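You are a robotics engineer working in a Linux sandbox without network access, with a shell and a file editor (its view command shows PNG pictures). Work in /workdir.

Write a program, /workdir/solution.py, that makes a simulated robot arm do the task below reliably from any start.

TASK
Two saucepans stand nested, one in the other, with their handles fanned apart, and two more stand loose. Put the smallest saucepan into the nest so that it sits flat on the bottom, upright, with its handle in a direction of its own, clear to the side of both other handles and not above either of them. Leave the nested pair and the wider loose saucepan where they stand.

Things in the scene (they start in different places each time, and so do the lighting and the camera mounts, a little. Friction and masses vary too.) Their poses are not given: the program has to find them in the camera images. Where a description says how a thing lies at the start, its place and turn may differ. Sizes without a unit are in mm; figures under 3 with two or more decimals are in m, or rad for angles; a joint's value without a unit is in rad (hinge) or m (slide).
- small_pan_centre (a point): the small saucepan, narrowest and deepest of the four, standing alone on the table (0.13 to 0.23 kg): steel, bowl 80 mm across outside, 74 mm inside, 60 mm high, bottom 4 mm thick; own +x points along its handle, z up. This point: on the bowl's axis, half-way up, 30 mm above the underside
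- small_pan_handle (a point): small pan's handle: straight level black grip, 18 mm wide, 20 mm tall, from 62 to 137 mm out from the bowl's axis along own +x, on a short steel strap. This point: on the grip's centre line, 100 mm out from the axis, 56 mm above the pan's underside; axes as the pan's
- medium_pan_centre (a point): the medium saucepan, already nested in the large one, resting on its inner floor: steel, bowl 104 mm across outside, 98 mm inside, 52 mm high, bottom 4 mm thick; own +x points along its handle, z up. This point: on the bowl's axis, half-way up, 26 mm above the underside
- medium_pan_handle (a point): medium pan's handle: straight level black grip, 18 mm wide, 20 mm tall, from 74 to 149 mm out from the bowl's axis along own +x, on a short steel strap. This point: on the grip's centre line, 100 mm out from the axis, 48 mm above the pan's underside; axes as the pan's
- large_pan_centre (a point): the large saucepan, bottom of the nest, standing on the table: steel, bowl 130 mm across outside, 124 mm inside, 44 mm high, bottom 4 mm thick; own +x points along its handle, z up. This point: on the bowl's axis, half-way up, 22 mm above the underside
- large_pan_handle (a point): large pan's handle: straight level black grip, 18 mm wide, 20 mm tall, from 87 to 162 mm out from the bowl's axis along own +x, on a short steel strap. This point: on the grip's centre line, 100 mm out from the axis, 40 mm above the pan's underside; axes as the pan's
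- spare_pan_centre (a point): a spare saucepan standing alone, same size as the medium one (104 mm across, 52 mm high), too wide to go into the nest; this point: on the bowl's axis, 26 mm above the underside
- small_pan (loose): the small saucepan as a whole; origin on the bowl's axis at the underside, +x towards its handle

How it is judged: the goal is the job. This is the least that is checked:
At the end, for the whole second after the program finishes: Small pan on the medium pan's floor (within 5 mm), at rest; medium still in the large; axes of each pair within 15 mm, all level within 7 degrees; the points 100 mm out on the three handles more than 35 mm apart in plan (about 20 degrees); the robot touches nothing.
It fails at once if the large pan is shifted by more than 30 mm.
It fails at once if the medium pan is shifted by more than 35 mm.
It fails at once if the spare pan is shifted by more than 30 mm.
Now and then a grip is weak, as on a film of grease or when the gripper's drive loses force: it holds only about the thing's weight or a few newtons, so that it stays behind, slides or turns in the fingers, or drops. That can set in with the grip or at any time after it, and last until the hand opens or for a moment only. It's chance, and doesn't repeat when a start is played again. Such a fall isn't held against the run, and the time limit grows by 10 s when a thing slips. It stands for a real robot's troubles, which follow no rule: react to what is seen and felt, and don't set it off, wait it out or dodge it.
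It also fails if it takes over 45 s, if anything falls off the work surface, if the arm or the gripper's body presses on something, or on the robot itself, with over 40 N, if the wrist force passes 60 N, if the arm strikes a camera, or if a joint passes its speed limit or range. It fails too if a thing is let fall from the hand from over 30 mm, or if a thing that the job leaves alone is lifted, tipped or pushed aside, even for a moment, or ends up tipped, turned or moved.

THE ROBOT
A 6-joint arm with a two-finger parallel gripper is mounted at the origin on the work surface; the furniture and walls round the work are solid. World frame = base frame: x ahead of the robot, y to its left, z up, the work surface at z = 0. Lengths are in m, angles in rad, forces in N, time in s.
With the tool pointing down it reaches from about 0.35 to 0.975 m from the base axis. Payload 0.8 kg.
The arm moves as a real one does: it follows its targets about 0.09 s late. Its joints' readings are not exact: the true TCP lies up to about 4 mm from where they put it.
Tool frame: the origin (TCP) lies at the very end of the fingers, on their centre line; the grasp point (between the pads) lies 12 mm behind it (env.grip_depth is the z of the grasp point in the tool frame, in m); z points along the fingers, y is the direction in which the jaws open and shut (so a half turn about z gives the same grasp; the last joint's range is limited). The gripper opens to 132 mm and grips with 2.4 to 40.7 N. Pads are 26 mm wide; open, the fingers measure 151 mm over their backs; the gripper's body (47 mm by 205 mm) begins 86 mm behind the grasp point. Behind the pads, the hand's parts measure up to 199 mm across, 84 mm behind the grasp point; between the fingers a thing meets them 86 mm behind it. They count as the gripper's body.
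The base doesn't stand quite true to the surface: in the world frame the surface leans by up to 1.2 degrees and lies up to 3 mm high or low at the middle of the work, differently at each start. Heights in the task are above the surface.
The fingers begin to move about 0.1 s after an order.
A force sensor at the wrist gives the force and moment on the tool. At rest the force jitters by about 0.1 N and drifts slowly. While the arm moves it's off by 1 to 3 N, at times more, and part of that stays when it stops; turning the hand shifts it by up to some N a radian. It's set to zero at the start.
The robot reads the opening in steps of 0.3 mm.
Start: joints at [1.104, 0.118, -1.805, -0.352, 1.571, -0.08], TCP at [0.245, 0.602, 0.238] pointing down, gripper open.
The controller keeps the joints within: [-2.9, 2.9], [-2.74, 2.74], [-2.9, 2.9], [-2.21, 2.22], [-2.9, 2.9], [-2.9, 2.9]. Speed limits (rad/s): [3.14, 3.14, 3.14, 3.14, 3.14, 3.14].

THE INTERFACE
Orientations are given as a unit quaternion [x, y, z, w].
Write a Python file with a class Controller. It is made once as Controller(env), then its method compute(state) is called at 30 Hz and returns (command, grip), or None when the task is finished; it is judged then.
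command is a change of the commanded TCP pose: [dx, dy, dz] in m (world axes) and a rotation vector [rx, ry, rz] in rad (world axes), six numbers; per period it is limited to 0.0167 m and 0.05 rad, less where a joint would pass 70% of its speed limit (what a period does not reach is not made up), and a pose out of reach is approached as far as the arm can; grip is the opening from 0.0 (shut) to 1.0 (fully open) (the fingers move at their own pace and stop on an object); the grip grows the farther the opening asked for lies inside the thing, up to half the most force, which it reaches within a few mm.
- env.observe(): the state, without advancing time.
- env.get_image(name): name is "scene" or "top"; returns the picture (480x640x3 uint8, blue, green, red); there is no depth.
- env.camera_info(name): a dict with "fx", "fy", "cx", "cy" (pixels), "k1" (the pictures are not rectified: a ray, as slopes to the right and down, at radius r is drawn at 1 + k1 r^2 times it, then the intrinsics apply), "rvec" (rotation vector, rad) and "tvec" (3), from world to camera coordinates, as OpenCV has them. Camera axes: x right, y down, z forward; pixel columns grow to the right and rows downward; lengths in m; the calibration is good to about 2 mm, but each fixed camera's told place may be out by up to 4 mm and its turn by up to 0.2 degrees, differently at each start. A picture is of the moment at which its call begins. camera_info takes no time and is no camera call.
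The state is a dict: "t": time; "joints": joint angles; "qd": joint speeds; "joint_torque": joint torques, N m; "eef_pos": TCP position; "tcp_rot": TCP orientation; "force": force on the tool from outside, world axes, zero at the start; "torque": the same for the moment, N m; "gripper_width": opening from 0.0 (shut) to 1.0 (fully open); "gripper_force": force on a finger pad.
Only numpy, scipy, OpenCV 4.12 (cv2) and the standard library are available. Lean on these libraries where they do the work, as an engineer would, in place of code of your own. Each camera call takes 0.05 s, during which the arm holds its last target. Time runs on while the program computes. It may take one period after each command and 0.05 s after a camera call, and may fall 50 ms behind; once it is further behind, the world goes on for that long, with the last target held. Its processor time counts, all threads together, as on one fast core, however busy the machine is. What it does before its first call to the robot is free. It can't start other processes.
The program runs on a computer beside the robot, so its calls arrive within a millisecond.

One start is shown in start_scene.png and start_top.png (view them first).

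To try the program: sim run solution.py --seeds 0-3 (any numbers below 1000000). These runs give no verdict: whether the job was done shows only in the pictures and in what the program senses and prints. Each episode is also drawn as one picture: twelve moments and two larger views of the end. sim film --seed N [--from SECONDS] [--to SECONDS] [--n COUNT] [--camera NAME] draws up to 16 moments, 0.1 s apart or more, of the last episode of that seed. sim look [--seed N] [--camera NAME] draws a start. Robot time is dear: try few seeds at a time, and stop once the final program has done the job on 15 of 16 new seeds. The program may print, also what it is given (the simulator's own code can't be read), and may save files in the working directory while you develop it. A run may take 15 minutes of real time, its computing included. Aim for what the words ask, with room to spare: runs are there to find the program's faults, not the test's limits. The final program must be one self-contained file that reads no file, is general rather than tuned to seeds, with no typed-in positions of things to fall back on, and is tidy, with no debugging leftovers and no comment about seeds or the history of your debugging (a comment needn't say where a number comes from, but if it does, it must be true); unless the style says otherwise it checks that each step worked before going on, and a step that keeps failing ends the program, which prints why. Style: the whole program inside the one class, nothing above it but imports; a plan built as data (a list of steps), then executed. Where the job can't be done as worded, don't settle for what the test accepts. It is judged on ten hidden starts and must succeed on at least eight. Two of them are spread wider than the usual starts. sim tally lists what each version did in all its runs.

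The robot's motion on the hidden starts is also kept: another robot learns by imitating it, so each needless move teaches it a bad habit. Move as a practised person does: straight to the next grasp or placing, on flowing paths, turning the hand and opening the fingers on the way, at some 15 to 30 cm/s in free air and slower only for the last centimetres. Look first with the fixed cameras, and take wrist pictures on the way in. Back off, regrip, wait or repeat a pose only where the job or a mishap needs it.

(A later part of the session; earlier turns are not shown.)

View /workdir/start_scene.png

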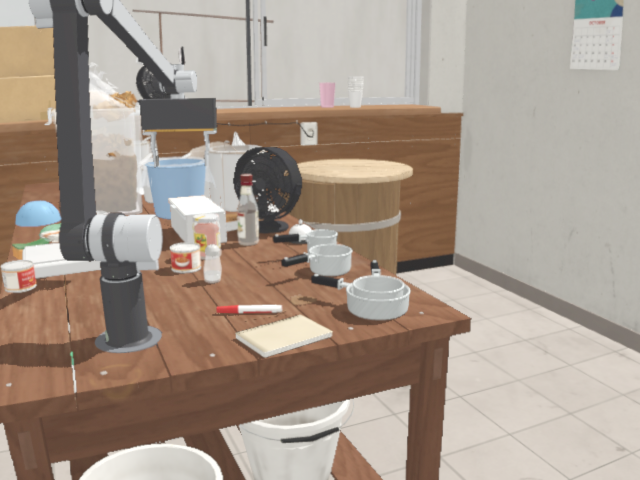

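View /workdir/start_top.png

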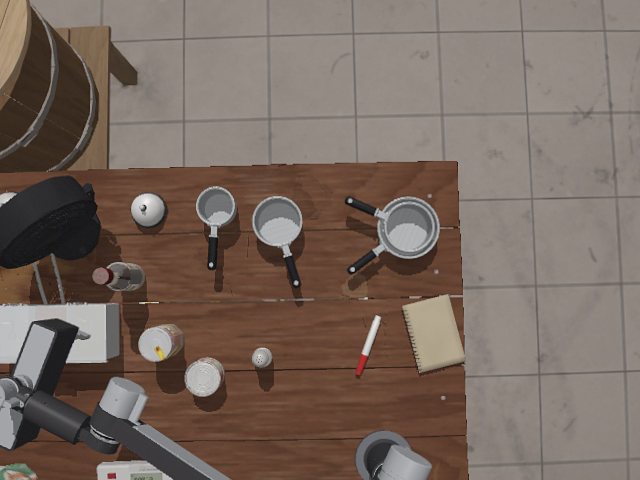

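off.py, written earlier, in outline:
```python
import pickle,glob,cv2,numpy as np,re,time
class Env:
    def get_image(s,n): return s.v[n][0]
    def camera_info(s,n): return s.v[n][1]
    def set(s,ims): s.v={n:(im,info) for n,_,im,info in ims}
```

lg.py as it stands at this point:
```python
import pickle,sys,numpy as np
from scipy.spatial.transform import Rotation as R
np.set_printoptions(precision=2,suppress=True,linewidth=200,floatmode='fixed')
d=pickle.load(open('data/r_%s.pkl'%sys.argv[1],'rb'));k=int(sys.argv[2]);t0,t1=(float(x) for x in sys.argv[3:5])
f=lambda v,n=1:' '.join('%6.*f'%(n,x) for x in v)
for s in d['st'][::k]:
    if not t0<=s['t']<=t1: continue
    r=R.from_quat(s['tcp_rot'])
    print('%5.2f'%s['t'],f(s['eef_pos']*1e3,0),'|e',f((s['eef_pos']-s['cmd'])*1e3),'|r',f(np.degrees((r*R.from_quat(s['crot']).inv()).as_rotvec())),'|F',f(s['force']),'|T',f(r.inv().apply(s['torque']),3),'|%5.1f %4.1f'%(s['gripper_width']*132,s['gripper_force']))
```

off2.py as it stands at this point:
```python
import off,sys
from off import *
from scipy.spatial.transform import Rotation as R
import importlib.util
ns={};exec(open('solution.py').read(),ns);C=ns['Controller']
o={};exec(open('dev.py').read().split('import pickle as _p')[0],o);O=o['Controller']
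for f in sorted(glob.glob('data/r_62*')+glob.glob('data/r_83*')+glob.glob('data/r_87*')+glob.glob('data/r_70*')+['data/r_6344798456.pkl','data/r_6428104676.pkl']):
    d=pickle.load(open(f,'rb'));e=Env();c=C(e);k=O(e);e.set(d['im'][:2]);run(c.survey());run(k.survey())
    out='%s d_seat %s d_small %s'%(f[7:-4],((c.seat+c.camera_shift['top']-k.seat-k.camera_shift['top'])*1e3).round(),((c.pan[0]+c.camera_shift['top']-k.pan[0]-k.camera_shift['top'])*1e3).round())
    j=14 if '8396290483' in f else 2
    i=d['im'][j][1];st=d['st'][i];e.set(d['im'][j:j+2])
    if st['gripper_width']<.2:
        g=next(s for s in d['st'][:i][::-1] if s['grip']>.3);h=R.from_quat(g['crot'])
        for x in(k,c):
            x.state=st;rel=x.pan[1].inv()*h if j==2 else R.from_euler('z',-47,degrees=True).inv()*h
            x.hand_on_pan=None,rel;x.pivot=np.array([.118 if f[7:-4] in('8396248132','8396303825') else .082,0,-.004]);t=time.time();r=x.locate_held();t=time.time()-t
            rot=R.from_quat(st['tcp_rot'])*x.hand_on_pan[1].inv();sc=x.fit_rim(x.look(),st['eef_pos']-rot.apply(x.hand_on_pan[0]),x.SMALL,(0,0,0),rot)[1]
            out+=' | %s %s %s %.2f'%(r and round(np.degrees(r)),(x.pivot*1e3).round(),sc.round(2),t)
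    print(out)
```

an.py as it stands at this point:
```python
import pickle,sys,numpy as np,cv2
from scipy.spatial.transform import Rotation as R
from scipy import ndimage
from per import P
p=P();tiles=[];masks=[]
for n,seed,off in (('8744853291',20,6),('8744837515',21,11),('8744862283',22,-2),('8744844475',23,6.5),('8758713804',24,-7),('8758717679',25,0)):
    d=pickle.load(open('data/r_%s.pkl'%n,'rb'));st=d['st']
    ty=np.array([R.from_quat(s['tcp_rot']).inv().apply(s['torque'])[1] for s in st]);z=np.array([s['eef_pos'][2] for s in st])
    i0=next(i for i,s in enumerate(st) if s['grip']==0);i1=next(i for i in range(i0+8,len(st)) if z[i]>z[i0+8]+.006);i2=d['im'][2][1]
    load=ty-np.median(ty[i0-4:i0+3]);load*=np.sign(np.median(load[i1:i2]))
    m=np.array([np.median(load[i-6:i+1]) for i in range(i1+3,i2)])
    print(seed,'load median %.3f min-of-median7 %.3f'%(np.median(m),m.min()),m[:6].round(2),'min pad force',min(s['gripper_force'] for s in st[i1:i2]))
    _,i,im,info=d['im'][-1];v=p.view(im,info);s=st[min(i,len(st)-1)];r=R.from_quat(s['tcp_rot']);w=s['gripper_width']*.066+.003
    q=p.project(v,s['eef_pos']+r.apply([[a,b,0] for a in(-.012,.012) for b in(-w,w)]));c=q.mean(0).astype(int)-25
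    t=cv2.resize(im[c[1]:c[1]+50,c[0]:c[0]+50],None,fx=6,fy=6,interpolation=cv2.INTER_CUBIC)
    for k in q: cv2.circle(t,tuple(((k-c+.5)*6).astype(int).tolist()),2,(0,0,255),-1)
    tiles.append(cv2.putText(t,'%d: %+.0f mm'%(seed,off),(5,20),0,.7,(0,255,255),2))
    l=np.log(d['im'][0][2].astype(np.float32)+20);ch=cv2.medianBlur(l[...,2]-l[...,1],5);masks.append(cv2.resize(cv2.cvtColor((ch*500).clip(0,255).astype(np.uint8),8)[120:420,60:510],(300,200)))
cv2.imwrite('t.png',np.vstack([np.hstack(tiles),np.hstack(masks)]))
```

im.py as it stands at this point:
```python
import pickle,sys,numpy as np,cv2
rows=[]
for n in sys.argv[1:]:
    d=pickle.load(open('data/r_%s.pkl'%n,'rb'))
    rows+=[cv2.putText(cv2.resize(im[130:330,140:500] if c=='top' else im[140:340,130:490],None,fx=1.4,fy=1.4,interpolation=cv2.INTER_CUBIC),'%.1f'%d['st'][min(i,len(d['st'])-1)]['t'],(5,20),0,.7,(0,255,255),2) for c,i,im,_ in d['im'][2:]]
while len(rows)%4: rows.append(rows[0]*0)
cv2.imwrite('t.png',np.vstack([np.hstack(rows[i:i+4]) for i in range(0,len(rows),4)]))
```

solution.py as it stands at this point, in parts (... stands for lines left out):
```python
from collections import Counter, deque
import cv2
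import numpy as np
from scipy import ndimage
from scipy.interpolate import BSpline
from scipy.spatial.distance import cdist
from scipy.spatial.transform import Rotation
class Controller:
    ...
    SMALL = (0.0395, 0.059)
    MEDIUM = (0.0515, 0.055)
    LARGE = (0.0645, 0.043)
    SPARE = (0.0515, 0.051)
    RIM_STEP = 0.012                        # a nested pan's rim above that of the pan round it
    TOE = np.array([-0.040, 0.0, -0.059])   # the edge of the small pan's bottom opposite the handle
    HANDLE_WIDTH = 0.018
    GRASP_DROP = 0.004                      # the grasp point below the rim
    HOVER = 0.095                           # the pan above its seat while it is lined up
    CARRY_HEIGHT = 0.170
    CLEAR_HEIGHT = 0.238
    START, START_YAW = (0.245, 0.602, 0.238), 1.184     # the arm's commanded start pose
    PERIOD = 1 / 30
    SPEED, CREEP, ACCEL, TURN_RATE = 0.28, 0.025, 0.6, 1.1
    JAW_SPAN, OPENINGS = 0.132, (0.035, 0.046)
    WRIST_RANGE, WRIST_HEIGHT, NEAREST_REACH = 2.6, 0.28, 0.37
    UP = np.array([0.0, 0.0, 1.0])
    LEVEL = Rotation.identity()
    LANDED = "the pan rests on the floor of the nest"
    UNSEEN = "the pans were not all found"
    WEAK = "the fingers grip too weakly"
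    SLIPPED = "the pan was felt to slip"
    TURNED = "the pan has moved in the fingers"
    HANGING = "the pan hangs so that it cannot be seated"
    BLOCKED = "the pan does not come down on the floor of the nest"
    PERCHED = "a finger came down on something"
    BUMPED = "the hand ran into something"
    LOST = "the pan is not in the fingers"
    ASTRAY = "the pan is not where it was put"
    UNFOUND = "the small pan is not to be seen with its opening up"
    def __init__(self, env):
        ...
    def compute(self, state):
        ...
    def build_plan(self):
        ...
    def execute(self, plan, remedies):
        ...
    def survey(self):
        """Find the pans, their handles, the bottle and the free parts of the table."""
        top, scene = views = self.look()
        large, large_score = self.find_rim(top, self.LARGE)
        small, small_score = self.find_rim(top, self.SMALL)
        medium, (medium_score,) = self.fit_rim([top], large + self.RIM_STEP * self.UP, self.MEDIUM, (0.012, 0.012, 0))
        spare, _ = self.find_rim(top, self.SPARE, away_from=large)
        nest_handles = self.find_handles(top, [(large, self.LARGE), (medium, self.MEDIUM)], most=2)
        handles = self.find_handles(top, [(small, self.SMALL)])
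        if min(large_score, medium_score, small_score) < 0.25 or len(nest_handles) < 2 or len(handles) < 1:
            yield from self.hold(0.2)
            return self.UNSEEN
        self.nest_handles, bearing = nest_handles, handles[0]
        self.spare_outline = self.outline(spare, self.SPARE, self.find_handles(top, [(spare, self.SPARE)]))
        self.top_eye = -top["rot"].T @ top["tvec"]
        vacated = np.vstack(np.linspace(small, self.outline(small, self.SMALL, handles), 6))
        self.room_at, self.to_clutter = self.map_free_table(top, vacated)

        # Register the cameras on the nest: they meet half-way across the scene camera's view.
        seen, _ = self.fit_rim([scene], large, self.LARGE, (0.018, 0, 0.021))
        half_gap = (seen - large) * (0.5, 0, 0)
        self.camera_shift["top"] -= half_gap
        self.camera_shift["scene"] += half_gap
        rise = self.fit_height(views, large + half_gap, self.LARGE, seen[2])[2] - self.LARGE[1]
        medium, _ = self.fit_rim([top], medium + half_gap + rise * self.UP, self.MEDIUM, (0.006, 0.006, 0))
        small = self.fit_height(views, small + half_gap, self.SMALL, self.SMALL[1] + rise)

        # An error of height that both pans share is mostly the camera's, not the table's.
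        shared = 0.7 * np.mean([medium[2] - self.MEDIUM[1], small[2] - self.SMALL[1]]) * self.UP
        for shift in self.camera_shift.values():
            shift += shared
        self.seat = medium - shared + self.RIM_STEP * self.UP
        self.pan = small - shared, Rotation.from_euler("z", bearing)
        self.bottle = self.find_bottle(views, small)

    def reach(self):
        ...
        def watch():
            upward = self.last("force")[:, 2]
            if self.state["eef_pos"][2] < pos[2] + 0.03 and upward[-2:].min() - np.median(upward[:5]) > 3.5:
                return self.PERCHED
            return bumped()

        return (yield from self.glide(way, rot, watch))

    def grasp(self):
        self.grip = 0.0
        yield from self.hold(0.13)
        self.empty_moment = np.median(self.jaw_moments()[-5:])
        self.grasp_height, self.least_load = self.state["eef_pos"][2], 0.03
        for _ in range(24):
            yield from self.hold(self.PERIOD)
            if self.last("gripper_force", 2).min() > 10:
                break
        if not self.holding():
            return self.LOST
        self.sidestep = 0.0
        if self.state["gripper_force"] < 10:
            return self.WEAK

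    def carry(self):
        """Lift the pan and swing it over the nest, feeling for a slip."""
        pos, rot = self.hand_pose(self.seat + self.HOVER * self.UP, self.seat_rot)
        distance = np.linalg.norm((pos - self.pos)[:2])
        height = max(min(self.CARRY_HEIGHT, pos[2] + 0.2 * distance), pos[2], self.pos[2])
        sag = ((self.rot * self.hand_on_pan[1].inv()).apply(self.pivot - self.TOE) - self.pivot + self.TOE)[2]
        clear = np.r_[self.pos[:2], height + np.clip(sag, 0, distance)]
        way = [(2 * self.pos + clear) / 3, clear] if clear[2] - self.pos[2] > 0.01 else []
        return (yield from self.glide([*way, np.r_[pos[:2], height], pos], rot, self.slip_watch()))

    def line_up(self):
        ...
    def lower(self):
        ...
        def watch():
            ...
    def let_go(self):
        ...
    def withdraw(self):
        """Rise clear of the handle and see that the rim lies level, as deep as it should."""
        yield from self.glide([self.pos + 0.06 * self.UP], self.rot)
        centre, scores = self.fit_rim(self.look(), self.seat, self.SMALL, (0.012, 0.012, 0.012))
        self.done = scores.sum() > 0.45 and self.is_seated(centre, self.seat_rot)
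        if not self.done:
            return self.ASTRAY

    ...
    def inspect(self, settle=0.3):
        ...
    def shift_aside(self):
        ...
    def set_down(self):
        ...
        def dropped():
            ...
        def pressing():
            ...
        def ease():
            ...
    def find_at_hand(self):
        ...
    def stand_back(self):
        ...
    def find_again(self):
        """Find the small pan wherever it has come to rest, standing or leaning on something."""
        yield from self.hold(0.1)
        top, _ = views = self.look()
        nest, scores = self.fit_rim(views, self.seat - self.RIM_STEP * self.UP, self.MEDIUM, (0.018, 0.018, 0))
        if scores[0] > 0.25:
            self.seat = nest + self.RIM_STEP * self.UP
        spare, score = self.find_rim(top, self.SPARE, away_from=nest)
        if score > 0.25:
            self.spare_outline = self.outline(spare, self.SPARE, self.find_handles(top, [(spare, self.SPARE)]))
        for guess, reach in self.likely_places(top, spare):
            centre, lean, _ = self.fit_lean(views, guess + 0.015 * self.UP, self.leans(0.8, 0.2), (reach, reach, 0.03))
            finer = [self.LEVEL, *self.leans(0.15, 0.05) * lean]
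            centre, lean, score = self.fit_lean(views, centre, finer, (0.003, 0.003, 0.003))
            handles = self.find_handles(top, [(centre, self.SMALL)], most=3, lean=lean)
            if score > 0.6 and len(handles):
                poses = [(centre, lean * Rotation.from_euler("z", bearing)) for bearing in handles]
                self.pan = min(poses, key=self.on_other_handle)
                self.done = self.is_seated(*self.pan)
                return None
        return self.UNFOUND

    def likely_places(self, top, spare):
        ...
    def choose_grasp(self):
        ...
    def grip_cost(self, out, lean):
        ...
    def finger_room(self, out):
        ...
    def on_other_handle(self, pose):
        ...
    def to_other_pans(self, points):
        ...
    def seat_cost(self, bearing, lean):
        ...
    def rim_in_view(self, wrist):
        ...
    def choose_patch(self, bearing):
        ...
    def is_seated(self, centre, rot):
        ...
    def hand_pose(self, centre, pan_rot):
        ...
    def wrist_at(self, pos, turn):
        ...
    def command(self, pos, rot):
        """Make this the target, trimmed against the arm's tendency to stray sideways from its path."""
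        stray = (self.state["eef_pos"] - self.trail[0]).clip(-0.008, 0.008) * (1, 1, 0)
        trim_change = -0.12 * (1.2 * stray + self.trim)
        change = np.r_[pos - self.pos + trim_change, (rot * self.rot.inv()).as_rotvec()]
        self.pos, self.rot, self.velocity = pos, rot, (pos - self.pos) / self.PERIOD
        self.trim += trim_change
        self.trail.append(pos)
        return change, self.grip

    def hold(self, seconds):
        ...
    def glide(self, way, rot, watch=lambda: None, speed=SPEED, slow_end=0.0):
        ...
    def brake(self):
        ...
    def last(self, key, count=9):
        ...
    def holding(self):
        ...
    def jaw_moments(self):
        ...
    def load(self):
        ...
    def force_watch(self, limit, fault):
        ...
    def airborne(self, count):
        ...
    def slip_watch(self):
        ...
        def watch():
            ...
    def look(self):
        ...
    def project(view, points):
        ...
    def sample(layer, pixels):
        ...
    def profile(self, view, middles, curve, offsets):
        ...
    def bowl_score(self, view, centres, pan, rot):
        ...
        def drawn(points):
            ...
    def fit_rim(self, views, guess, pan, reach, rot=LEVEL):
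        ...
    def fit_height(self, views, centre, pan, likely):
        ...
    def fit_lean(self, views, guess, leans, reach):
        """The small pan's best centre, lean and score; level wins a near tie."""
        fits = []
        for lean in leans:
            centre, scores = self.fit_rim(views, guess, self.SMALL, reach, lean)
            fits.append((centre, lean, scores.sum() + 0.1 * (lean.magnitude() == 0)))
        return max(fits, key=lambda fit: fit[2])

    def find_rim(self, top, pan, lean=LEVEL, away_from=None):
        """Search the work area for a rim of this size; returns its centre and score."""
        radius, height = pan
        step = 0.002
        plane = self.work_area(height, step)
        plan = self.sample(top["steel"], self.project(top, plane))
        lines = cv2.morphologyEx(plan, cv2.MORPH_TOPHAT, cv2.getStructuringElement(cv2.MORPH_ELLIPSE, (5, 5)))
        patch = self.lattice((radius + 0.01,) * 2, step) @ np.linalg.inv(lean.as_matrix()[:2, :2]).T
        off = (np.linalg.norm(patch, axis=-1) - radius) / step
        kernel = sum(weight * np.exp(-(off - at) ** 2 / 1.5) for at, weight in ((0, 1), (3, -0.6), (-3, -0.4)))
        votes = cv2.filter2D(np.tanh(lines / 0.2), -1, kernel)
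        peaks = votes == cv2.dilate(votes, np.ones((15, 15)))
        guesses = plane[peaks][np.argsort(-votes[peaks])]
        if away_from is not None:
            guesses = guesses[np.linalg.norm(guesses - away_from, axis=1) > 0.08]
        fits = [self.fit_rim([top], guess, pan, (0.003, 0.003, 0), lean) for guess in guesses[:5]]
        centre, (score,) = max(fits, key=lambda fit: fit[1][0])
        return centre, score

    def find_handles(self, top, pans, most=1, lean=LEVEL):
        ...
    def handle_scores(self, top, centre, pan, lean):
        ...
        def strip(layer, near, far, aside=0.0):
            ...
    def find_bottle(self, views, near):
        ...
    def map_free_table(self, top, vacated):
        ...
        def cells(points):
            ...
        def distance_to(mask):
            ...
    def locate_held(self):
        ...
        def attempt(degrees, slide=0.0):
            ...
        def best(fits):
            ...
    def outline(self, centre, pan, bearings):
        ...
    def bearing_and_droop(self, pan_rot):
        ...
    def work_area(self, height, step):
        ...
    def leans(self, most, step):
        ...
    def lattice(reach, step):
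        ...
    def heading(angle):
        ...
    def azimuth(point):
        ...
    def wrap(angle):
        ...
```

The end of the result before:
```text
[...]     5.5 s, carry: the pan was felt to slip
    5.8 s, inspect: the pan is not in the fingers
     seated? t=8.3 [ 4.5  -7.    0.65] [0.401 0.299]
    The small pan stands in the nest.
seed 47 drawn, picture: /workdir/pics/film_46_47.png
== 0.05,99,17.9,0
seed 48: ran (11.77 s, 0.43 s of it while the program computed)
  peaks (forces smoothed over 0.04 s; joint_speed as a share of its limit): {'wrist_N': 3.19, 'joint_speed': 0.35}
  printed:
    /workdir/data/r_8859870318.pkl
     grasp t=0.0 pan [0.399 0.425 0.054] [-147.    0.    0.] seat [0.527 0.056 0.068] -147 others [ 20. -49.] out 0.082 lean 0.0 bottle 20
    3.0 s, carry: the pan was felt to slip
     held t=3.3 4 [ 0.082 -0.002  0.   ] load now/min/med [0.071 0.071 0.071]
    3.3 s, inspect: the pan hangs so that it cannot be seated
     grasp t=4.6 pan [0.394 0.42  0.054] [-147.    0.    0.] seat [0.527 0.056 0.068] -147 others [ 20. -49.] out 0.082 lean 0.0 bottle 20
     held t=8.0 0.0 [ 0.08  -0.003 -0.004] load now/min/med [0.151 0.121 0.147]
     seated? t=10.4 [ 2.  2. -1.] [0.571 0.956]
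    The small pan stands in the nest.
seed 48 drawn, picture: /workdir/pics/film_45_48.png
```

```bash
cd /workdir; python3 - <<'E'
from off import *
d=pickle.load(open('data/r_8808074236.pkl','rb'))
for s in d['st']:
    if 7.3<s['t']<8.9 or abs(s['qd']).max()>1.7: print('%.2f'%s['t'],s['qd'].round(2),s['joints'].round(2),s['cmd'])
for f in sorted(glob.glob('data/r_6[2348]*')+glob.glob('data/r_8[68]*')+glob.glob('data/r_70*')):
    d=pickle.load(open(f,'rb'));e=Env();c=Controller(e);c.hs=[];e.set(d['im'][:2]);run(c.survey());o=f[7:-4]+' qd %.2f'%max(abs(s['qd']).max() for s in d['st'])
    v0=c.look();p,sc=c.fit_rim(v0,c.seat,c.SMALL,(.012,)*3);o+=' empty %s %s'%(((p-c.seat)*1e3).round(),sc.round(2))
    e.set(d['im'][-2:]);p,sc=c.fit_rim(c.look(),c.seat,c.SMALL,(.012,)*3);o+=' final %s %s'%(((p-c.seat)*1e3).round(),sc.round(2))
    print(o,'gain %.2f'%(sc.sum()-c.fit_rim(v0,p,c.SMALL,(0,0,0))[1].sum()))
E
```

```text
7.32 [-0.01  0.04  0.01 -0.04  0.02 -0.02] [-0.32  0.14 -1.95 -0.38  1.66 -2.58] [ 0.58  -0.12   0.143]
7.35 [-0.01  0.03  0.02 -0.02  0.   -0.03] [-0.32  0.14 -1.95 -0.38  1.66 -2.58] [ 0.58  -0.12   0.143]
7.38 [-0.01  0.01  0.01 -0.   -0.   -0.02] [-0.33  0.14 -1.95 -0.38  1.66 -2.58] [ 0.58  -0.12   0.143]
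7.42 [-0.01  0.01  0.01 -0.01 -0.01 -0.01] [-0.33  0.14 -1.95 -0.38  1.66 -2.58] [ 0.58  -0.12   0.144]
7.83 [-0.   -0.    0.   -0.   -0.01 -0.  ] [-0.33  0.14 -1.95 -0.38  1.66 -2.59] [ 0.58  -0.12   0.144]
7.87 [-0.01 -0.    0.    0.    0.01 -0.  ] [-0.33  0.14 -1.95 -0.38  1.66 -2.59] [ 0.58  -0.12   0.145]
7.90 [-0.01  0.    0.   -0.    0.01 -0.01] [-0.33  0.14 -1.95 -0.38  1.66 -2.59] [ 0.58  -0.12   0.147]
7.93 [-0.01  0.    0.01  0.01 -0.02 -0.  ] [-0.33  0.14 -1.95 -0.38  1.66 -2.59] [ 0.58  -0.12   0.149]
7.97 [-0.   -0.    0.03  0.08 -0.01 -0.  ] [-0.33  0.14 -1.95 -0.38  1.66 -2.59] [ 0.58  -0.12   0.151]
8.00 [-0.01 -0.01  0.03  0.08  0.01  0.01] [-0.33  0.14 -1.95 -0.37  1.66 -2.59] [ 0.58  -0.12   0.153]
8.03 [-0.   -0.06 -0.01  0.06 -0.   -0.  ] [-0.33  0.14 -1.95 -0.37  1.66 -2.59] [ 0.58  -0.121  0.154]
8.07 [ 0.02 -0.1  -0.03  0.01 -0.06  0.01] [-0.33  0.14 -1.95 -0.37  1.66 -2.59] [ 0.58  -0.121  0.155]
8.10 [ 0.01 -0.14 -0.03 -0.11 -0.11  0.  ] [-0.33  0.13 -1.95 -0.37  1.66 -2.59] [ 0.579 -0.122  0.155]
8.13 [ 0.01 -0.18 -0.08 -0.47 -0.23 -0.  ] [-0.33  0.13 -1.95 -0.38  1.65 -2.59] [ 0.579 -0.123  0.155]
8.17 [ 0.03 -0.2  -0.12 -0.54 -0.3   0.07] [-0.33  0.12 -1.96 -0.4   1.64 -2.58] [ 0.579 -0.123  0.155]
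8.20 [ 0.04 -0.19 -0.17 -0.5  -0.2   0.09] [-0.32  0.12 -1.96 -0.42  1.64 -2.58] [ 0.579 -0.123  0.154]
8.23 [ 0.06 -0.16 -0.23 -0.38 -0.11  0.08] [-0.32  0.11 -1.97 -0.43  1.63 -2.58] [ 0.579 -0.123  0.154]
8.27 [ 0.06 -0.12 -0.23 -0.21 -0.09  0.13] [-0.32  0.11 -1.98 -0.44  1.63 -2.57] [ 0.579 -0.123  0.154]
8.30 [ 0.05 -0.08 -0.21 -0.12 -0.08  0.08] [-0.32  0.1  -1.98 -0.44  1.62 -2.57] [ 0.579 -0.123  0.154]
8.33 [ 0.03 -0.06 -0.16 -0.06 -0.07  0.  ] [-0.32  0.1  -1.99 -0.45  1.62 -2.57] [ 0.579 -0.123  0.154]
8.37 [ 0.02 -0.04 -0.11 -0.05 -0.04 -0.03] [-0.32  0.1  -1.99 -0.45  1.62 -2.57] [ 0.579 -0.123  0.154]
8.40 [ 0.01 -0.03 -0.06 -0.04  0.01 -0.08] [-0.32  0.1  -2.   -0.45  1.62 -2.57] [ 0.579 -0.123  0.154]
8.53 [-0.01 -0.01 -0.02  0.   -0.01  0.03] [-0.32  0.1  -2.   -0.45  1.62 -2.57] [ 0.579 -0.123  0.153]
8.57 [ 0.01  0.01 -0.02 -0.01 -0.06 -0.02] [-0.32  0.1  -2.   -0.45  1.62 -2.57] [ 0.579 -0.123  0.152]
8.60 [ 0.01 -0.   -0.02 -0.01  0.03  0.  ] [-0.32  0.1  -2.   -0.46  1.62 -2.57] [ 0.579 -0.123  0.151]
8.63 [ 0.01 -0.   -0.02 -0.05  0.05  0.01] [-0.32  0.1  -2.   -0.46  1.62 -2.57] [ 0.579 -0.123  0.148]
8.67 [ 0.01  0.   -0.02 -0.1  -0.01  0.01] [-0.32  0.1  -2.   -0.46  1.62 -2.57] [ 0.579 -0.123  0.145]
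8.70 [ 0.01  0.04 -0.01 -0.16 -0.01  0.01] [-0.32  0.1  -2.   -0.46  1.62 -2.57] [ 0.579 -0.123  0.142]
8.73 [-0.    0.09 -0.02 -0.22  0.03  0.03] [-0.32  0.1  -2.   -0.47  1.62 -2.57] [ 0.579 -0.123  0.138]
8.77 [ 0.    0.12 -0.06 -0.22 -0.    0.07] [-0.32  0.1  -2.   -0.48  1.62 -2.57] [ 0.579 -0.123  0.133]
8.80 [ 0.    0.16 -0.12 -0.24 -0.04  0.11] [-0.32  0.11 -2.01 -0.48  1.62 -2.57] [ 0.579 -0.123  0.128]
8.83 [-0.    0.19 -0.16 -0.25  0.02  0.03] [-0.32  0.11 -2.01 -0.49  1.62 -2.56] [ 0.579 -0.123  0.123]
8.87 [ 0.    0.21 -0.18 -0.28 -0.   -0.  ] [-0.32  0.12 -2.02 -0.5   1.62 -2.56] [ 0.579 -0.123  0.118]
6218964939 qd 0.77 empty [ -5. -10.  -4.] [0.19 0.33] final [ 4.  0. -1.] [0.83 0.84] gain 1.77
6218964976 qd 1.63 empty [ -2. -12.  -2.] [0.18 0.49] final [1. 0. 1.] [0.63 1.15] gain 1.88
6218966108 qd 1.11 empty [ -7. -10.  -4.] [0.17 0.51] final [ 3. -1.  0.] [0.57 0.98] gain 1.67
6218966770 qd 0.80 empty [  2. -12.  -4.] [0.2  0.44] final [2. 1. 0.] [0.22 0.68] gain 1.02
6230139788 qd 0.80 empty [ -4. -10.  -2.] [0.16 0.22] final [ 2. -2.  0.] [0.17 0.39] gain 0.68
6230458196 qd 1.03 empty [ -5. -10.  -3.] [0.21 0.29] final [3. 0. 0.] [0.54 0.64] gain 1.27
6230889625 qd 0.84 empty [10. -7. -9.] [0.2 0.4] final [ 1. -1.  0.] [0.55 0.67] gain 1.35
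6237108765 qd 1.57 empty [  2. -12.  -3.] [0.2  0.56] final [ 1. -1.  1.] [0.75 0.66] gain 1.52
6344798456 qd 1.60 empty [  1. -12.  -2.] [0.18 0.42] final [ 1. -2.  2.] [0.62 0.98] gain 1.75
6396071559 qd 0.96 empty [  4. -12.  -6.] [0.2  0.45] final [1. 1. 0.] [0.4 0.7] gain 1.23
6428104676 qd 1.27 empty [-9. 10. -9.] [0.13 0.41] final [ 2. -3.  1.] [0.65 0.97] gain 1.66
6810619801 qd 1.28 empty [ 7. -9. -6.] [0.16 0.52] final [3. 1. 1.] [0.78 1.09] gain 2.03
6810619870 qd 1.50 empty [ -9. -10.  -4.] [0.18 0.36] final [5. 1. 0.] [0.46 0.86] gain 1.48
6810620252 qd 1.01 empty [ -4. -10.  -3.] [0.19 0.41] final [4. 0. 0.] [0.45 0.96] gain 1.49
6849468833 qd 0.92 empty [  0. -10.  -3.] [0.13 0.46] final [  0. -10.  -3.] [0.13 0.47] gain 0.01
7050452040 qd 1.60 empty [  0. -10.  -3.] [0.13 0.46] final [3. 1. 1.] [0.52 0.82] gain 1.45
7050452060 qd 1.50 empty [ -9. -10.  -4.] [0.18 0.36] final [5. 2. 0.] [0.48 0.83] gain 1.48
7050748515 qd 1.11 empty [-7. -9. -4.] [0.17 0.42] final [ 4. -1.  0.] [0.35 0.66] gain 1.09
7093484889 qd 0.81 empty [ -6. -10.  -3.] [0.14 0.43] final [-4. -5.  0.] [0.37 1.03] gain 1.45
7093510195 qd 1.45 empty [-8. -8. -4.] [0.19 0.35] final [ 3. -2.  0.] [0.43 0.96] gain 1.54
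7093565942 qd 1.02 empty [ -8. -10.  -3.] [0.17 0.42] final [1. 1. 0.] [0.67 0.96] gain 1.79
8600104189 qd 1.08 empty [  1. -12.  -3.] [0.16 0.32] final [-1. -2.  1.] [0.56 0.88] gain 1.56
8600134462 qd 1.00 empty [ -5. -11.  -2.] [0.19 0.31] final [ 4. -2.  0.] [0.5  0.95] gain 1.48
8600136506 qd 1.50 empty [ -1. -12.  -4.] [0.18 0.22] final [ 2.  1. -1.] [0.52 0.4 ] gain 1.05
8600292623 qd 1.69 empty [-10.  -8.  -2.] [0.15 0.37] final [ 4. -3.  1.] [0.36 1.04] gain 1.38
8808011089 qd 1.39 empty [ -9. -10.  -4.] [0.18 0.36] final [2. 1. 0.] [0.67 0.93] gain 1.74
8808063845 qd 1.31 empty [ 11.  -8. -11.] [0.16 0.24] final [ 2. -1.  0.] [0.44 0.39] gain 0.97
8808074236 qd 1.31 empty [ -6. -10.  -3.] [0.18 0.23] final [0. 1. 1.] [0.53 0.27] gain 0.94
8859870318 qd 0.79 empty [ -2. -13.  -5.] [0.12 0.44] final [ 2.  2. -1.] [0.57 0.96] gain 1.65
8859905991 qd 1.19 empty [-9. -7. -3.] [0.15 0.33] final [1. 0. 0.] [0.45 0.63] gain 1.17
8860183571 qd 1.10 empty [ -2. -11.  -3.] [0.18 0.24] final [  0. -12.   0.] [0.44 0.83] gain 1.13
```

```bash
cd /workdir; python3 lg.py 8808074236 2 2.6 5.9; python3 - <<'E'
from off import *
d=pickle.load(open('data/r_8808074236.pkl','rb'));st=d['st']
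q=np.array([s['joints'] for s in st]);t=np.array([s['t'] for s in st]);v=abs(np.diff(q,axis=0))/np.diff(t)[:,None];print(v.max(0),t[v.argmax(0)])
for s in st[:4]+st[-3:]: print(s['t'],s['qd'],s['joints'])
E
sim tally
```

View /workdir/pics/film_42_44.png

```text
 2.61    529    289     84 |e   -0.1   -0.3   22.9 |r   -0.2    0.2    0.3 |F    0.3    0.3    0.0 |T  0.080 -0.027  0.003 | 46.0  0.0
 2.67    529    289     71 |e   -0.0   -0.2   18.2 |r   -0.2    0.2    0.3 |F   -0.6   -1.5   -2.8 |T  0.059 -0.026  0.009 | 46.0  0.0
 2.74    531    287     60 |e    1.5   -1.5   14.2 |r   -0.6   -0.1    0.4 |F   -0.0   -2.8    0.1 |T  0.153 -0.233 -0.035 | 46.0  1.5
 2.81    531    290     53 |e    1.9    0.8   10.5 |r    0.1    0.0    0.1 |F    1.4   -1.3   -0.1 |T  0.004 -0.052  0.014 | 46.0  0.0
 2.88    529    290     46 |e   -0.8    1.2    4.8 |r   -0.1    0.2    0.2 |F   -0.3   -0.2   -1.0 |T  0.094 -0.004  0.006 | 46.0  0.0
 2.94    528    291     43 |e   -1.8    1.6    1.6 |r    0.1    0.3    0.2 |F   -1.3   -0.9   -1.6 |T  0.085 -0.002  0.009 | 46.0  0.0
 3.01    529    290     43 |e   -0.2    1.2    1.5 |r    0.2    0.1    0.1 |F   -1.6   -0.8   -0.5 |T  0.063 -0.028  0.016 | 46.0  0.0
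 3.08    531    289     43 |e    1.1   -0.4    1.5 |r    0.1   -0.1   -0.0 |F   -1.0   -0.6   -1.2 |T  0.049 -0.029  0.017 | 46.0  0.0
 3.14    531    287     43 |e    1.1   -1.6    1.1 |r   -0.2   -0.1    0.0 |F   -0.7   -1.2   -1.6 |T  0.066 -0.041 -0.001 | 39.1  0.0
 3.21    530    288     43 |e    0.9   -1.3    1.1 |r   -0.2   -0.1    0.1 |F   -1.0   -1.0   -1.3 |T  0.078 -0.028  0.002 | 27.0  0.0
 3.27    530    287     42 |e    0.7   -2.3    0.3 |r   -0.3   -0.1    0.5 |F   -2.0   -2.4    0.5 |T  0.470  0.042 -0.213 | 18.5 19.4
 3.34    530    290     43 |e    0.4    0.9   -0.7 |r    0.4    0.1    0.4 |F   -0.6   -0.2   -2.4 |T  0.262  0.052 -0.276 | 18.0 20.3
 3.41    530    290     42 |e    0.0    0.5   -5.1 |r    0.0   -0.0    0.2 |F   -1.3   -1.2   -2.9 |T  0.025 -0.049 -0.047 | 18.0 20.3
 3.48    529    288     42 |e   -0.8   -0.6  -11.9 |r   -0.1    0.2   -0.5 |F   -0.1    0.2   -2.7 |T -0.100 -0.115 -0.000 | 18.0 20.3
 3.54    526    284     43 |e   -3.3   -4.8  -20.9 |r   -0.7    0.7   -0.5 |F    0.6   -2.1   -3.5 |T  0.135 -0.194  0.011 | 18.0 20.3
 3.61    524    284     48 |e   -5.4   -4.7  -27.8 |r   -0.7    1.0    0.2 |F   -0.2   -0.1   -2.8 |T  0.124 -0.148 -0.034 | 18.0 20.3
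 3.67    524    286     57 |e   -5.9   -3.2  -32.6 |r   -0.6    1.1   -0.4 |F   -1.4   -2.1   -3.9 |T  0.045 -0.144  0.008 | 18.0 20.3
 3.74    525    286     69 |e   -4.4   -2.6  -34.1 |r   -0.6    1.0   -0.2 |F   -1.4   -0.8   -1.7 |T  0.051 -0.153  0.001 | 18.0 20.3
 3.81    527    287     84 |e   -2.2   -2.4  -31.5 |r   -0.7    0.8   -0.2 |F   -0.1   -1.4   -3.2 |T  0.046 -0.216  0.006 | 18.0 20.3
 3.88    528    288     98 |e   -1.2   -0.8  -26.6 |r   -0.5    0.7   -0.2 |F   -0.5   -1.0   -0.7 |T  0.028 -0.136  0.014 | 18.0 20.3
 3.94    529    288    110 |e   -0.7    0.5  -22.1 |r   -0.5    0.6   -0.4 |F   -1.1   -1.3   -1.1 |T  0.035 -0.161  0.008 | 18.0 20.3
 4.01    528    287    119 |e   -1.7    3.5  -19.7 |r   -0.6    0.6   -0.3 |F    0.6   -1.7   -1.1 |T  0.038 -0.212  0.010 | 18.0 20.3
 4.08    527    287    126 |e   -4.3   10.4  -19.0 |r   -0.4    0.8    0.1 |F   -0.6   -0.6   -3.7 |T  0.031 -0.102  0.009 | 18.0 20.3
 4.14    526    285    134 |e   -5.7   18.8  -17.0 |r   -0.4    0.6    0.6 |F   -1.6   -1.3   -2.5 |T  0.050 -0.172  0.012 | 18.0 20.3
 4.21    527    282    142 |e   -7.1   29.9  -13.6 |r    0.0    0.5    1.3 |F   -1.2   -0.5   -3.9 |T -0.006 -0.075  0.005 | 18.0 20.3
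 4.28    529    274    150 |e   -6.5   37.8   -9.7 |r    1.1    0.7    1.1 |F   -1.7    0.0   -2.0 |T -0.149  0.150  0.095 | 18.0 20.3
 4.34    538    251    159 |e    0.3   33.3   -3.8 |r   -0.3   -0.4    1.7 |F    1.9   -2.4   -2.7 |T  0.087 -0.319 -0.001 | 18.0 20.3
 4.41    544    232    166 |e    3.8   32.4    1.4 |r    0.4   -0.6    1.0 |F    2.6   -0.4   -3.9 |T -0.052 -0.089  0.007 | 18.0 20.3
 4.47    546    208    170 |e    4.4   27.0    3.1 |r   -0.3   -0.8    0.3 |F    2.0   -1.4   -4.1 |T  0.118 -0.327  0.030 | 18.0 20.3
 4.54    545    192    171 |e    0.6   29.1    2.8 |r   -0.2   -0.5    1.0 |F   -1.8   -1.1   -3.7 |T  0.203 -0.084 -0.008 | 18.0 20.3
 4.61    544    181    173 |e   -1.9   31.6    3.7 |r    1.0   -0.3    0.4 |F   -1.0    2.6   -5.4 |T -0.196 -0.081  0.002 | 18.0 20.3
 4.67    546    162    174 |e   -0.6   17.7    4.8 |r   -0.5   -0.7    0.9 |F    0.2   -3.1   -3.8 |T  0.244 -0.350 -0.077 | 18.0 20.3
 4.74    547    149    174 |e    1.2    5.3    5.2 |r    0.2   -0.5   -0.7 |F   -1.2   -1.4   -1.6 |T  0.048 -0.026  0.054 | 18.0 20.4
 4.81    549    140    175 |e    2.5   -4.0    5.4 |r   -1.1   -0.7    0.5 |F   -1.0   -4.3   -1.6 |T  0.549 -0.464 -0.229 | 18.0 20.3
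 4.88    546    148    173 |e   -0.3    3.8    3.5 |r    0.8   -0.2   -0.3 |F   -0.2    0.7   -4.2 |T -0.015 -0.088 -0.015 | 18.0 20.3
 4.94    544    151    172 |e   -2.0    6.9    2.5 |r    0.6   -0.1    0.5 |F   -0.6   -0.1   -2.7 |T  0.006 -0.098  0.002 | 18.0 20.3
 5.01    544    150    172 |e   -2.5    6.2    2.3 |r   -0.0   -0.2    0.9 |F   -1.9   -0.2   -2.5 |T  0.135 -0.140  0.003 | 18.0 20.3
 5.52    547    140    171 |e    0.6   -3.7    1.3 |r    0.1   -0.2   -0.3 |F   -0.6   -0.5   -2.3 |T -0.036 -0.101  0.009 | 18.0 20.3
 5.58    547    138    171 |e    0.7   -5.7   -1.8 |r   -0.2   -0.1   -0.4 |F   -0.4   -1.6   -2.3 |T  0.109 -0.195 -0.002 | 18.0 20.3
 5.65    546    138    170 |e   -0.0   -6.3   -6.9 |r   -0.4    0.0   -0.1 |F   -0.8   -2.5   -2.4 |T  0.137 -0.293  0.005 | 18.0 20.3
 5.72    543    142    169 |e   -2.8   -2.0  -12.4 |r    0.0    0.6   -0.1 |F   -1.0    0.6   -1.9 |T -0.015 -0.131  0.015 | 18.0 20.3
 5.78    541    144    169 |e   -5.7    0.7  -15.5 |r   -0.2    1.1   -0.4 |F   -1.3   -0.6   -2.4 |T  0.097 -0.144  0.007 | 18.0 20.3
 5.85    542    146    173 |e   -4.6    5.3  -12.4 |r   -0.3    0.9    0.3 |F    0.3   -0.2   -3.3 |T  0.119 -0.125  0.003 | 18.0 20.3
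[0.589 0.435 0.269 0.634 0.583 1.316] [4.375 2.475 0.742 2.442 4.742 1.242]
0.0 [-0.004 -0.025  0.097 -0.096 -0.018  0.003] [ 1.099  0.125 -1.816 -0.339  1.567 -0.08 ]
0.2417 [ 0.003  0.007 -0.008  0.012 -0.041 -0.005] [ 1.099  0.124 -1.815 -0.34   1.565 -0.08 ]
0.275 [-0.004  0.025 -0.09   0.104  0.069  0.004] [ 1.099  0.125 -1.817 -0.338  1.565 -0.08 ]
0.3083 [ 0.004  0.023 -0.08   0.084 -0.008 -0.061] [ 1.099  0.126 -1.82  -0.335  1.567 -0.081]
10.6333 [ 0.    -0.101  0.041  0.12  -0.009  0.002] [-0.316  0.161 -2.036 -0.551  1.618 -2.569]
10.6667 [ 0.001 -0.072  0.03   0.085  0.003  0.   ] [-0.316  0.158 -2.035 -0.548  1.618 -2.569]
10.7 [-0.001 -0.042  0.014  0.057  0.005 -0.002] [-0.316  0.157 -2.034 -0.545  1.618 -2.569]
versions 1-13: 29 runs
version 14, slip_40.py: 1 runs, on seeds 40; peak wrist force 9 N, highest fall 0 mm, largest shift of a thing to be left alone 1 mm
version 15, slip_42.py: 1 runs, on seeds 42; peak wrist force 4 N, highest fall 0 mm, largest shift of a thing to be left alone 0 mm
version 16, slip_41.py: 1 runs, on seeds 41; peak wrist force 4 N, highest fall 56 mm, largest shift of a thing to be left alone 3 mm
version 17, slip_43.py: 1 runs, on seeds 43; peak wrist force 5 N, highest fall 0 mm, largest shift of a thing to be left alone 4 mm
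version 18, dev.py: 4 runs, on seeds 82,86,124,127; peak wrist force 10 N, highest fall 0 mm, largest shift of a thing to be left alone 14 mm
version 19, dev.py: 4 runs, on seeds 15,82,86,127; peak wrist force 4 N, highest fall 0 mm, largest shift of a thing to be left alone 0 mm
version 20, slip_37.py: 1 runs, on seeds 37; peak wrist force 5 N, highest fall 0 mm, largest shift of a thing to be left alone 0 mm
version 21, slip_45.py: 1 runs, on seeds 45; peak wrist force 4 N, highest fall 0 mm, largest shift of a thing to be left alone 0 mm
version 22, perch.py: 1 runs, on seeds 44; peak wrist force 4 N, highest fall 0 mm, largest shift of a thing to be left alone 0 mm
version 23, slip_48.py: 1 runs, on seeds 48; peak wrist force 3 N, highest fall 0 mm, largest shift of a thing to be left alone 0 mm
version 24, slip_20.py: 1 runs, on seeds 20; peak wrist force 3 N, highest fall 0 mm, largest shift of a thing to be left alone 0 mm
version 25, slip_47.py: 1 runs, on seeds 47; peak wrist force 3 N, highest fall 38 mm, largest shift of a thing to be left alone 19 mm
The program as it stands hasn't run.
```

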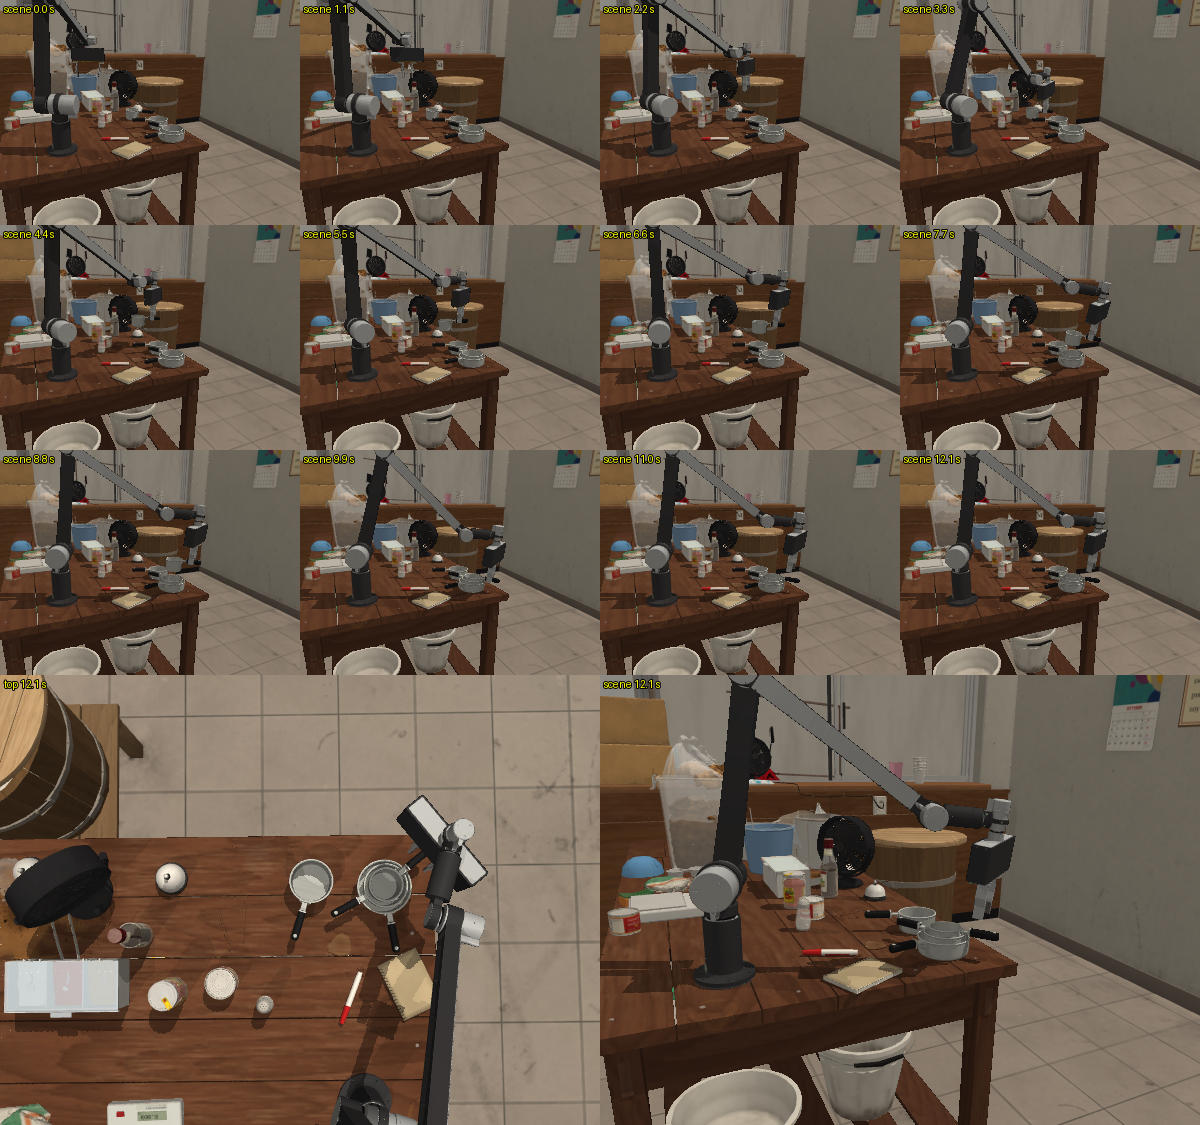

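```bash
cd /workdir; python3 - <<'E'
s=open('solution.py').read()
def rep(a,b,n=1):
    global s
    assert s.count(a)==n,a
    s=s.replace(a,b)
def between(a,b,t):
    global s
    i=s.index(a);j=s.index(b,i);s=s[:i]+t+s[j:]
between("    def grasp(self","    def carry(self",'''    def grasp(self):
        """Close gently, so that the handle squares itself between the pads before they squeeze."""
        for count in range(1, 12):
            self.grip = (0.016 + (self.opening - 0.016) * 0.72 ** count) / self.JAW_SPAN
            yield from self.hold(self.PERIOD)
            if count == 4:      # the fingers are only now starting to move
                self.empty_moment = np.median(self.jaw_moments()[-5:])
        self.grip = 0.0
        for _ in range(15):
            if self.state["gripper_force"] > 15:
                break
            yield from self.hold(self.PERIOD)
        if not self.holding():
            return self.LOST
        self.grasp_height, self.least_load, self.sidestep = self.state["eef_pos"][2], 0.03, 0.0
        return self.WEAK if self.state["gripper_force"] < 10 else None

''')
rep('''        self.done = scores.sum() > 0.45 and self.is_seated(centre, self.seat_rot)
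''','''        _, when_empty = self.fit_rim(self.first_views, centre, self.SMALL, (0, 0, 0))
        self.done = scores.sum() > when_empty.sum() + 0.5 and self.is_seated(centre, self.seat_rot)
''')
rep("top, scene = views = self.look()","top, scene = views = self.first_views = self.look()")
rep('''            centre, lean, score = self.fit_lean(views, centre, finer''','''            centre, lean, scores = self.fit_lean(views, centre, finer''')
rep("if score > 0.6 and len(handles):","if scores[0] > 0.28 and scores.sum() > 0.6 and len(handles):")
between('''        """The small pan's best centre, lean''',"    def find_rim",'''        """The small pan's best centre, lean and scores; level wins a near tie."""
        fits = [(lean, *self.fit_rim(views, guess, self.SMALL, reach, lean)) for lean in leans]
        lean, centre, scores = max(fits, key=lambda fit: fit[2].sum() + 0.1 * (fit[0].magnitude() == 0))
        return centre, lean, scores

''')
rep("(1.2 * stray","(0.8 * stray")
open('solution.py','w').write(s)
E
python3 - <<'E'
from off import *
from scipy import ndimage
for n in('8396276164','8600134462','8396303825','8600104189','8744853291','8859905991','7050452060','8808011089','8808074236'):
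    st=pickle.load(open('data/r_%s.pkl'%n,'rb'))['st'];T=np.array([s['torque'] for s in st if s['gripper_force']>15 and s['eef_pos'][2]>.08]);print(n,(T-ndimage.uniform_filter1d(T,9,axis=0)).std(0))
E
cat solution.py wrap.txt perch.txt > perch.py; sed 's/0, .017, 0/0, .022, 0/' perch.py > perch2.py; sim run perch.py --seeds 44;  sim run perch2.py --seeds 49
```

```text
8396276164 [0.05  0.019 0.014]
8600134462 [0.049 0.025 0.017]
8396303825 [0.048 0.034 0.023]
8600104189 [0.03  0.036 0.024]
8744853291 [0.053 0.045 0.018]
8859905991 [0.067 0.04  0.023]
7050452060 [0.119 0.147 0.043]
8808011089 [0.08  0.059 0.02 ]
8808074236 [0.096 0.053 0.028]
seed 44: ran (9.85 s, 0.12 s of it while the program computed)
  peaks (forces smoothed over 0.04 s; joint_speed as a share of its limit): {'wrist_N': 3.76, 'joint_speed': 0.42}
  printed:
    /workdir/data/r_9199618468.pkl
     grasp t=0.0 pan [0.468 0.343 0.057] [-41.   0.   0.] seat [ 0.525 -0.053  0.071] -51 others [ 118. -171.] out 0.082 lean 0.0 bottle 53
     held t=6.2 3 [ 0.09  -0.001 -0.006] load now/min/med [0.16  0.075 0.14 ]
     seated? t=8.4 [0. 3. 1.] [-0.094 -0.057]
    The small pan stands in the nest.
seed 44 drawn, picture: /workdir/pics/film_48_44.png
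1 run
seed 49: ran (16.14 s, 0.74 s of it while the program computed)
  peaks (forces smoothed over 0.04 s; joint_speed as a share of its limit): {'wrist_N': 7.62, 'joint_speed': 0.3}
  printed:
    /workdir/data/r_9221586924.pkl
     grasp t=0.0 pan [0.522 0.28  0.063] [-150.    0.    0.] seat [ 0.466 -0.025  0.066] -170 others [ -41. -102.] out 0.082 lean 0.0 bottle 22
    3.8 s, grasp: the pan is not in the fingers
     seated? t=6.6 [ 69.5  340.    -2.85] [0.823 0.623]
     grasp t=6.6 pan [0.536 0.315 0.063] [-145.    0.    0.] seat [ 0.466 -0.025  0.066] -170 others [ -41. -102.] out 0.082 lean 0.0 bottle 22
     held t=12.5 0.0 [ 0.083 -0.    -0.003] load now/min/med [0.089 0.054 0.09 ]
     seated? t=14.7 [3. 0. 0.] [-0.094 -0.03 ]
    The small pan stands in the nest.
seed 49 drawn, picture: /workdir/pics/film_49_49.png
1 run
```

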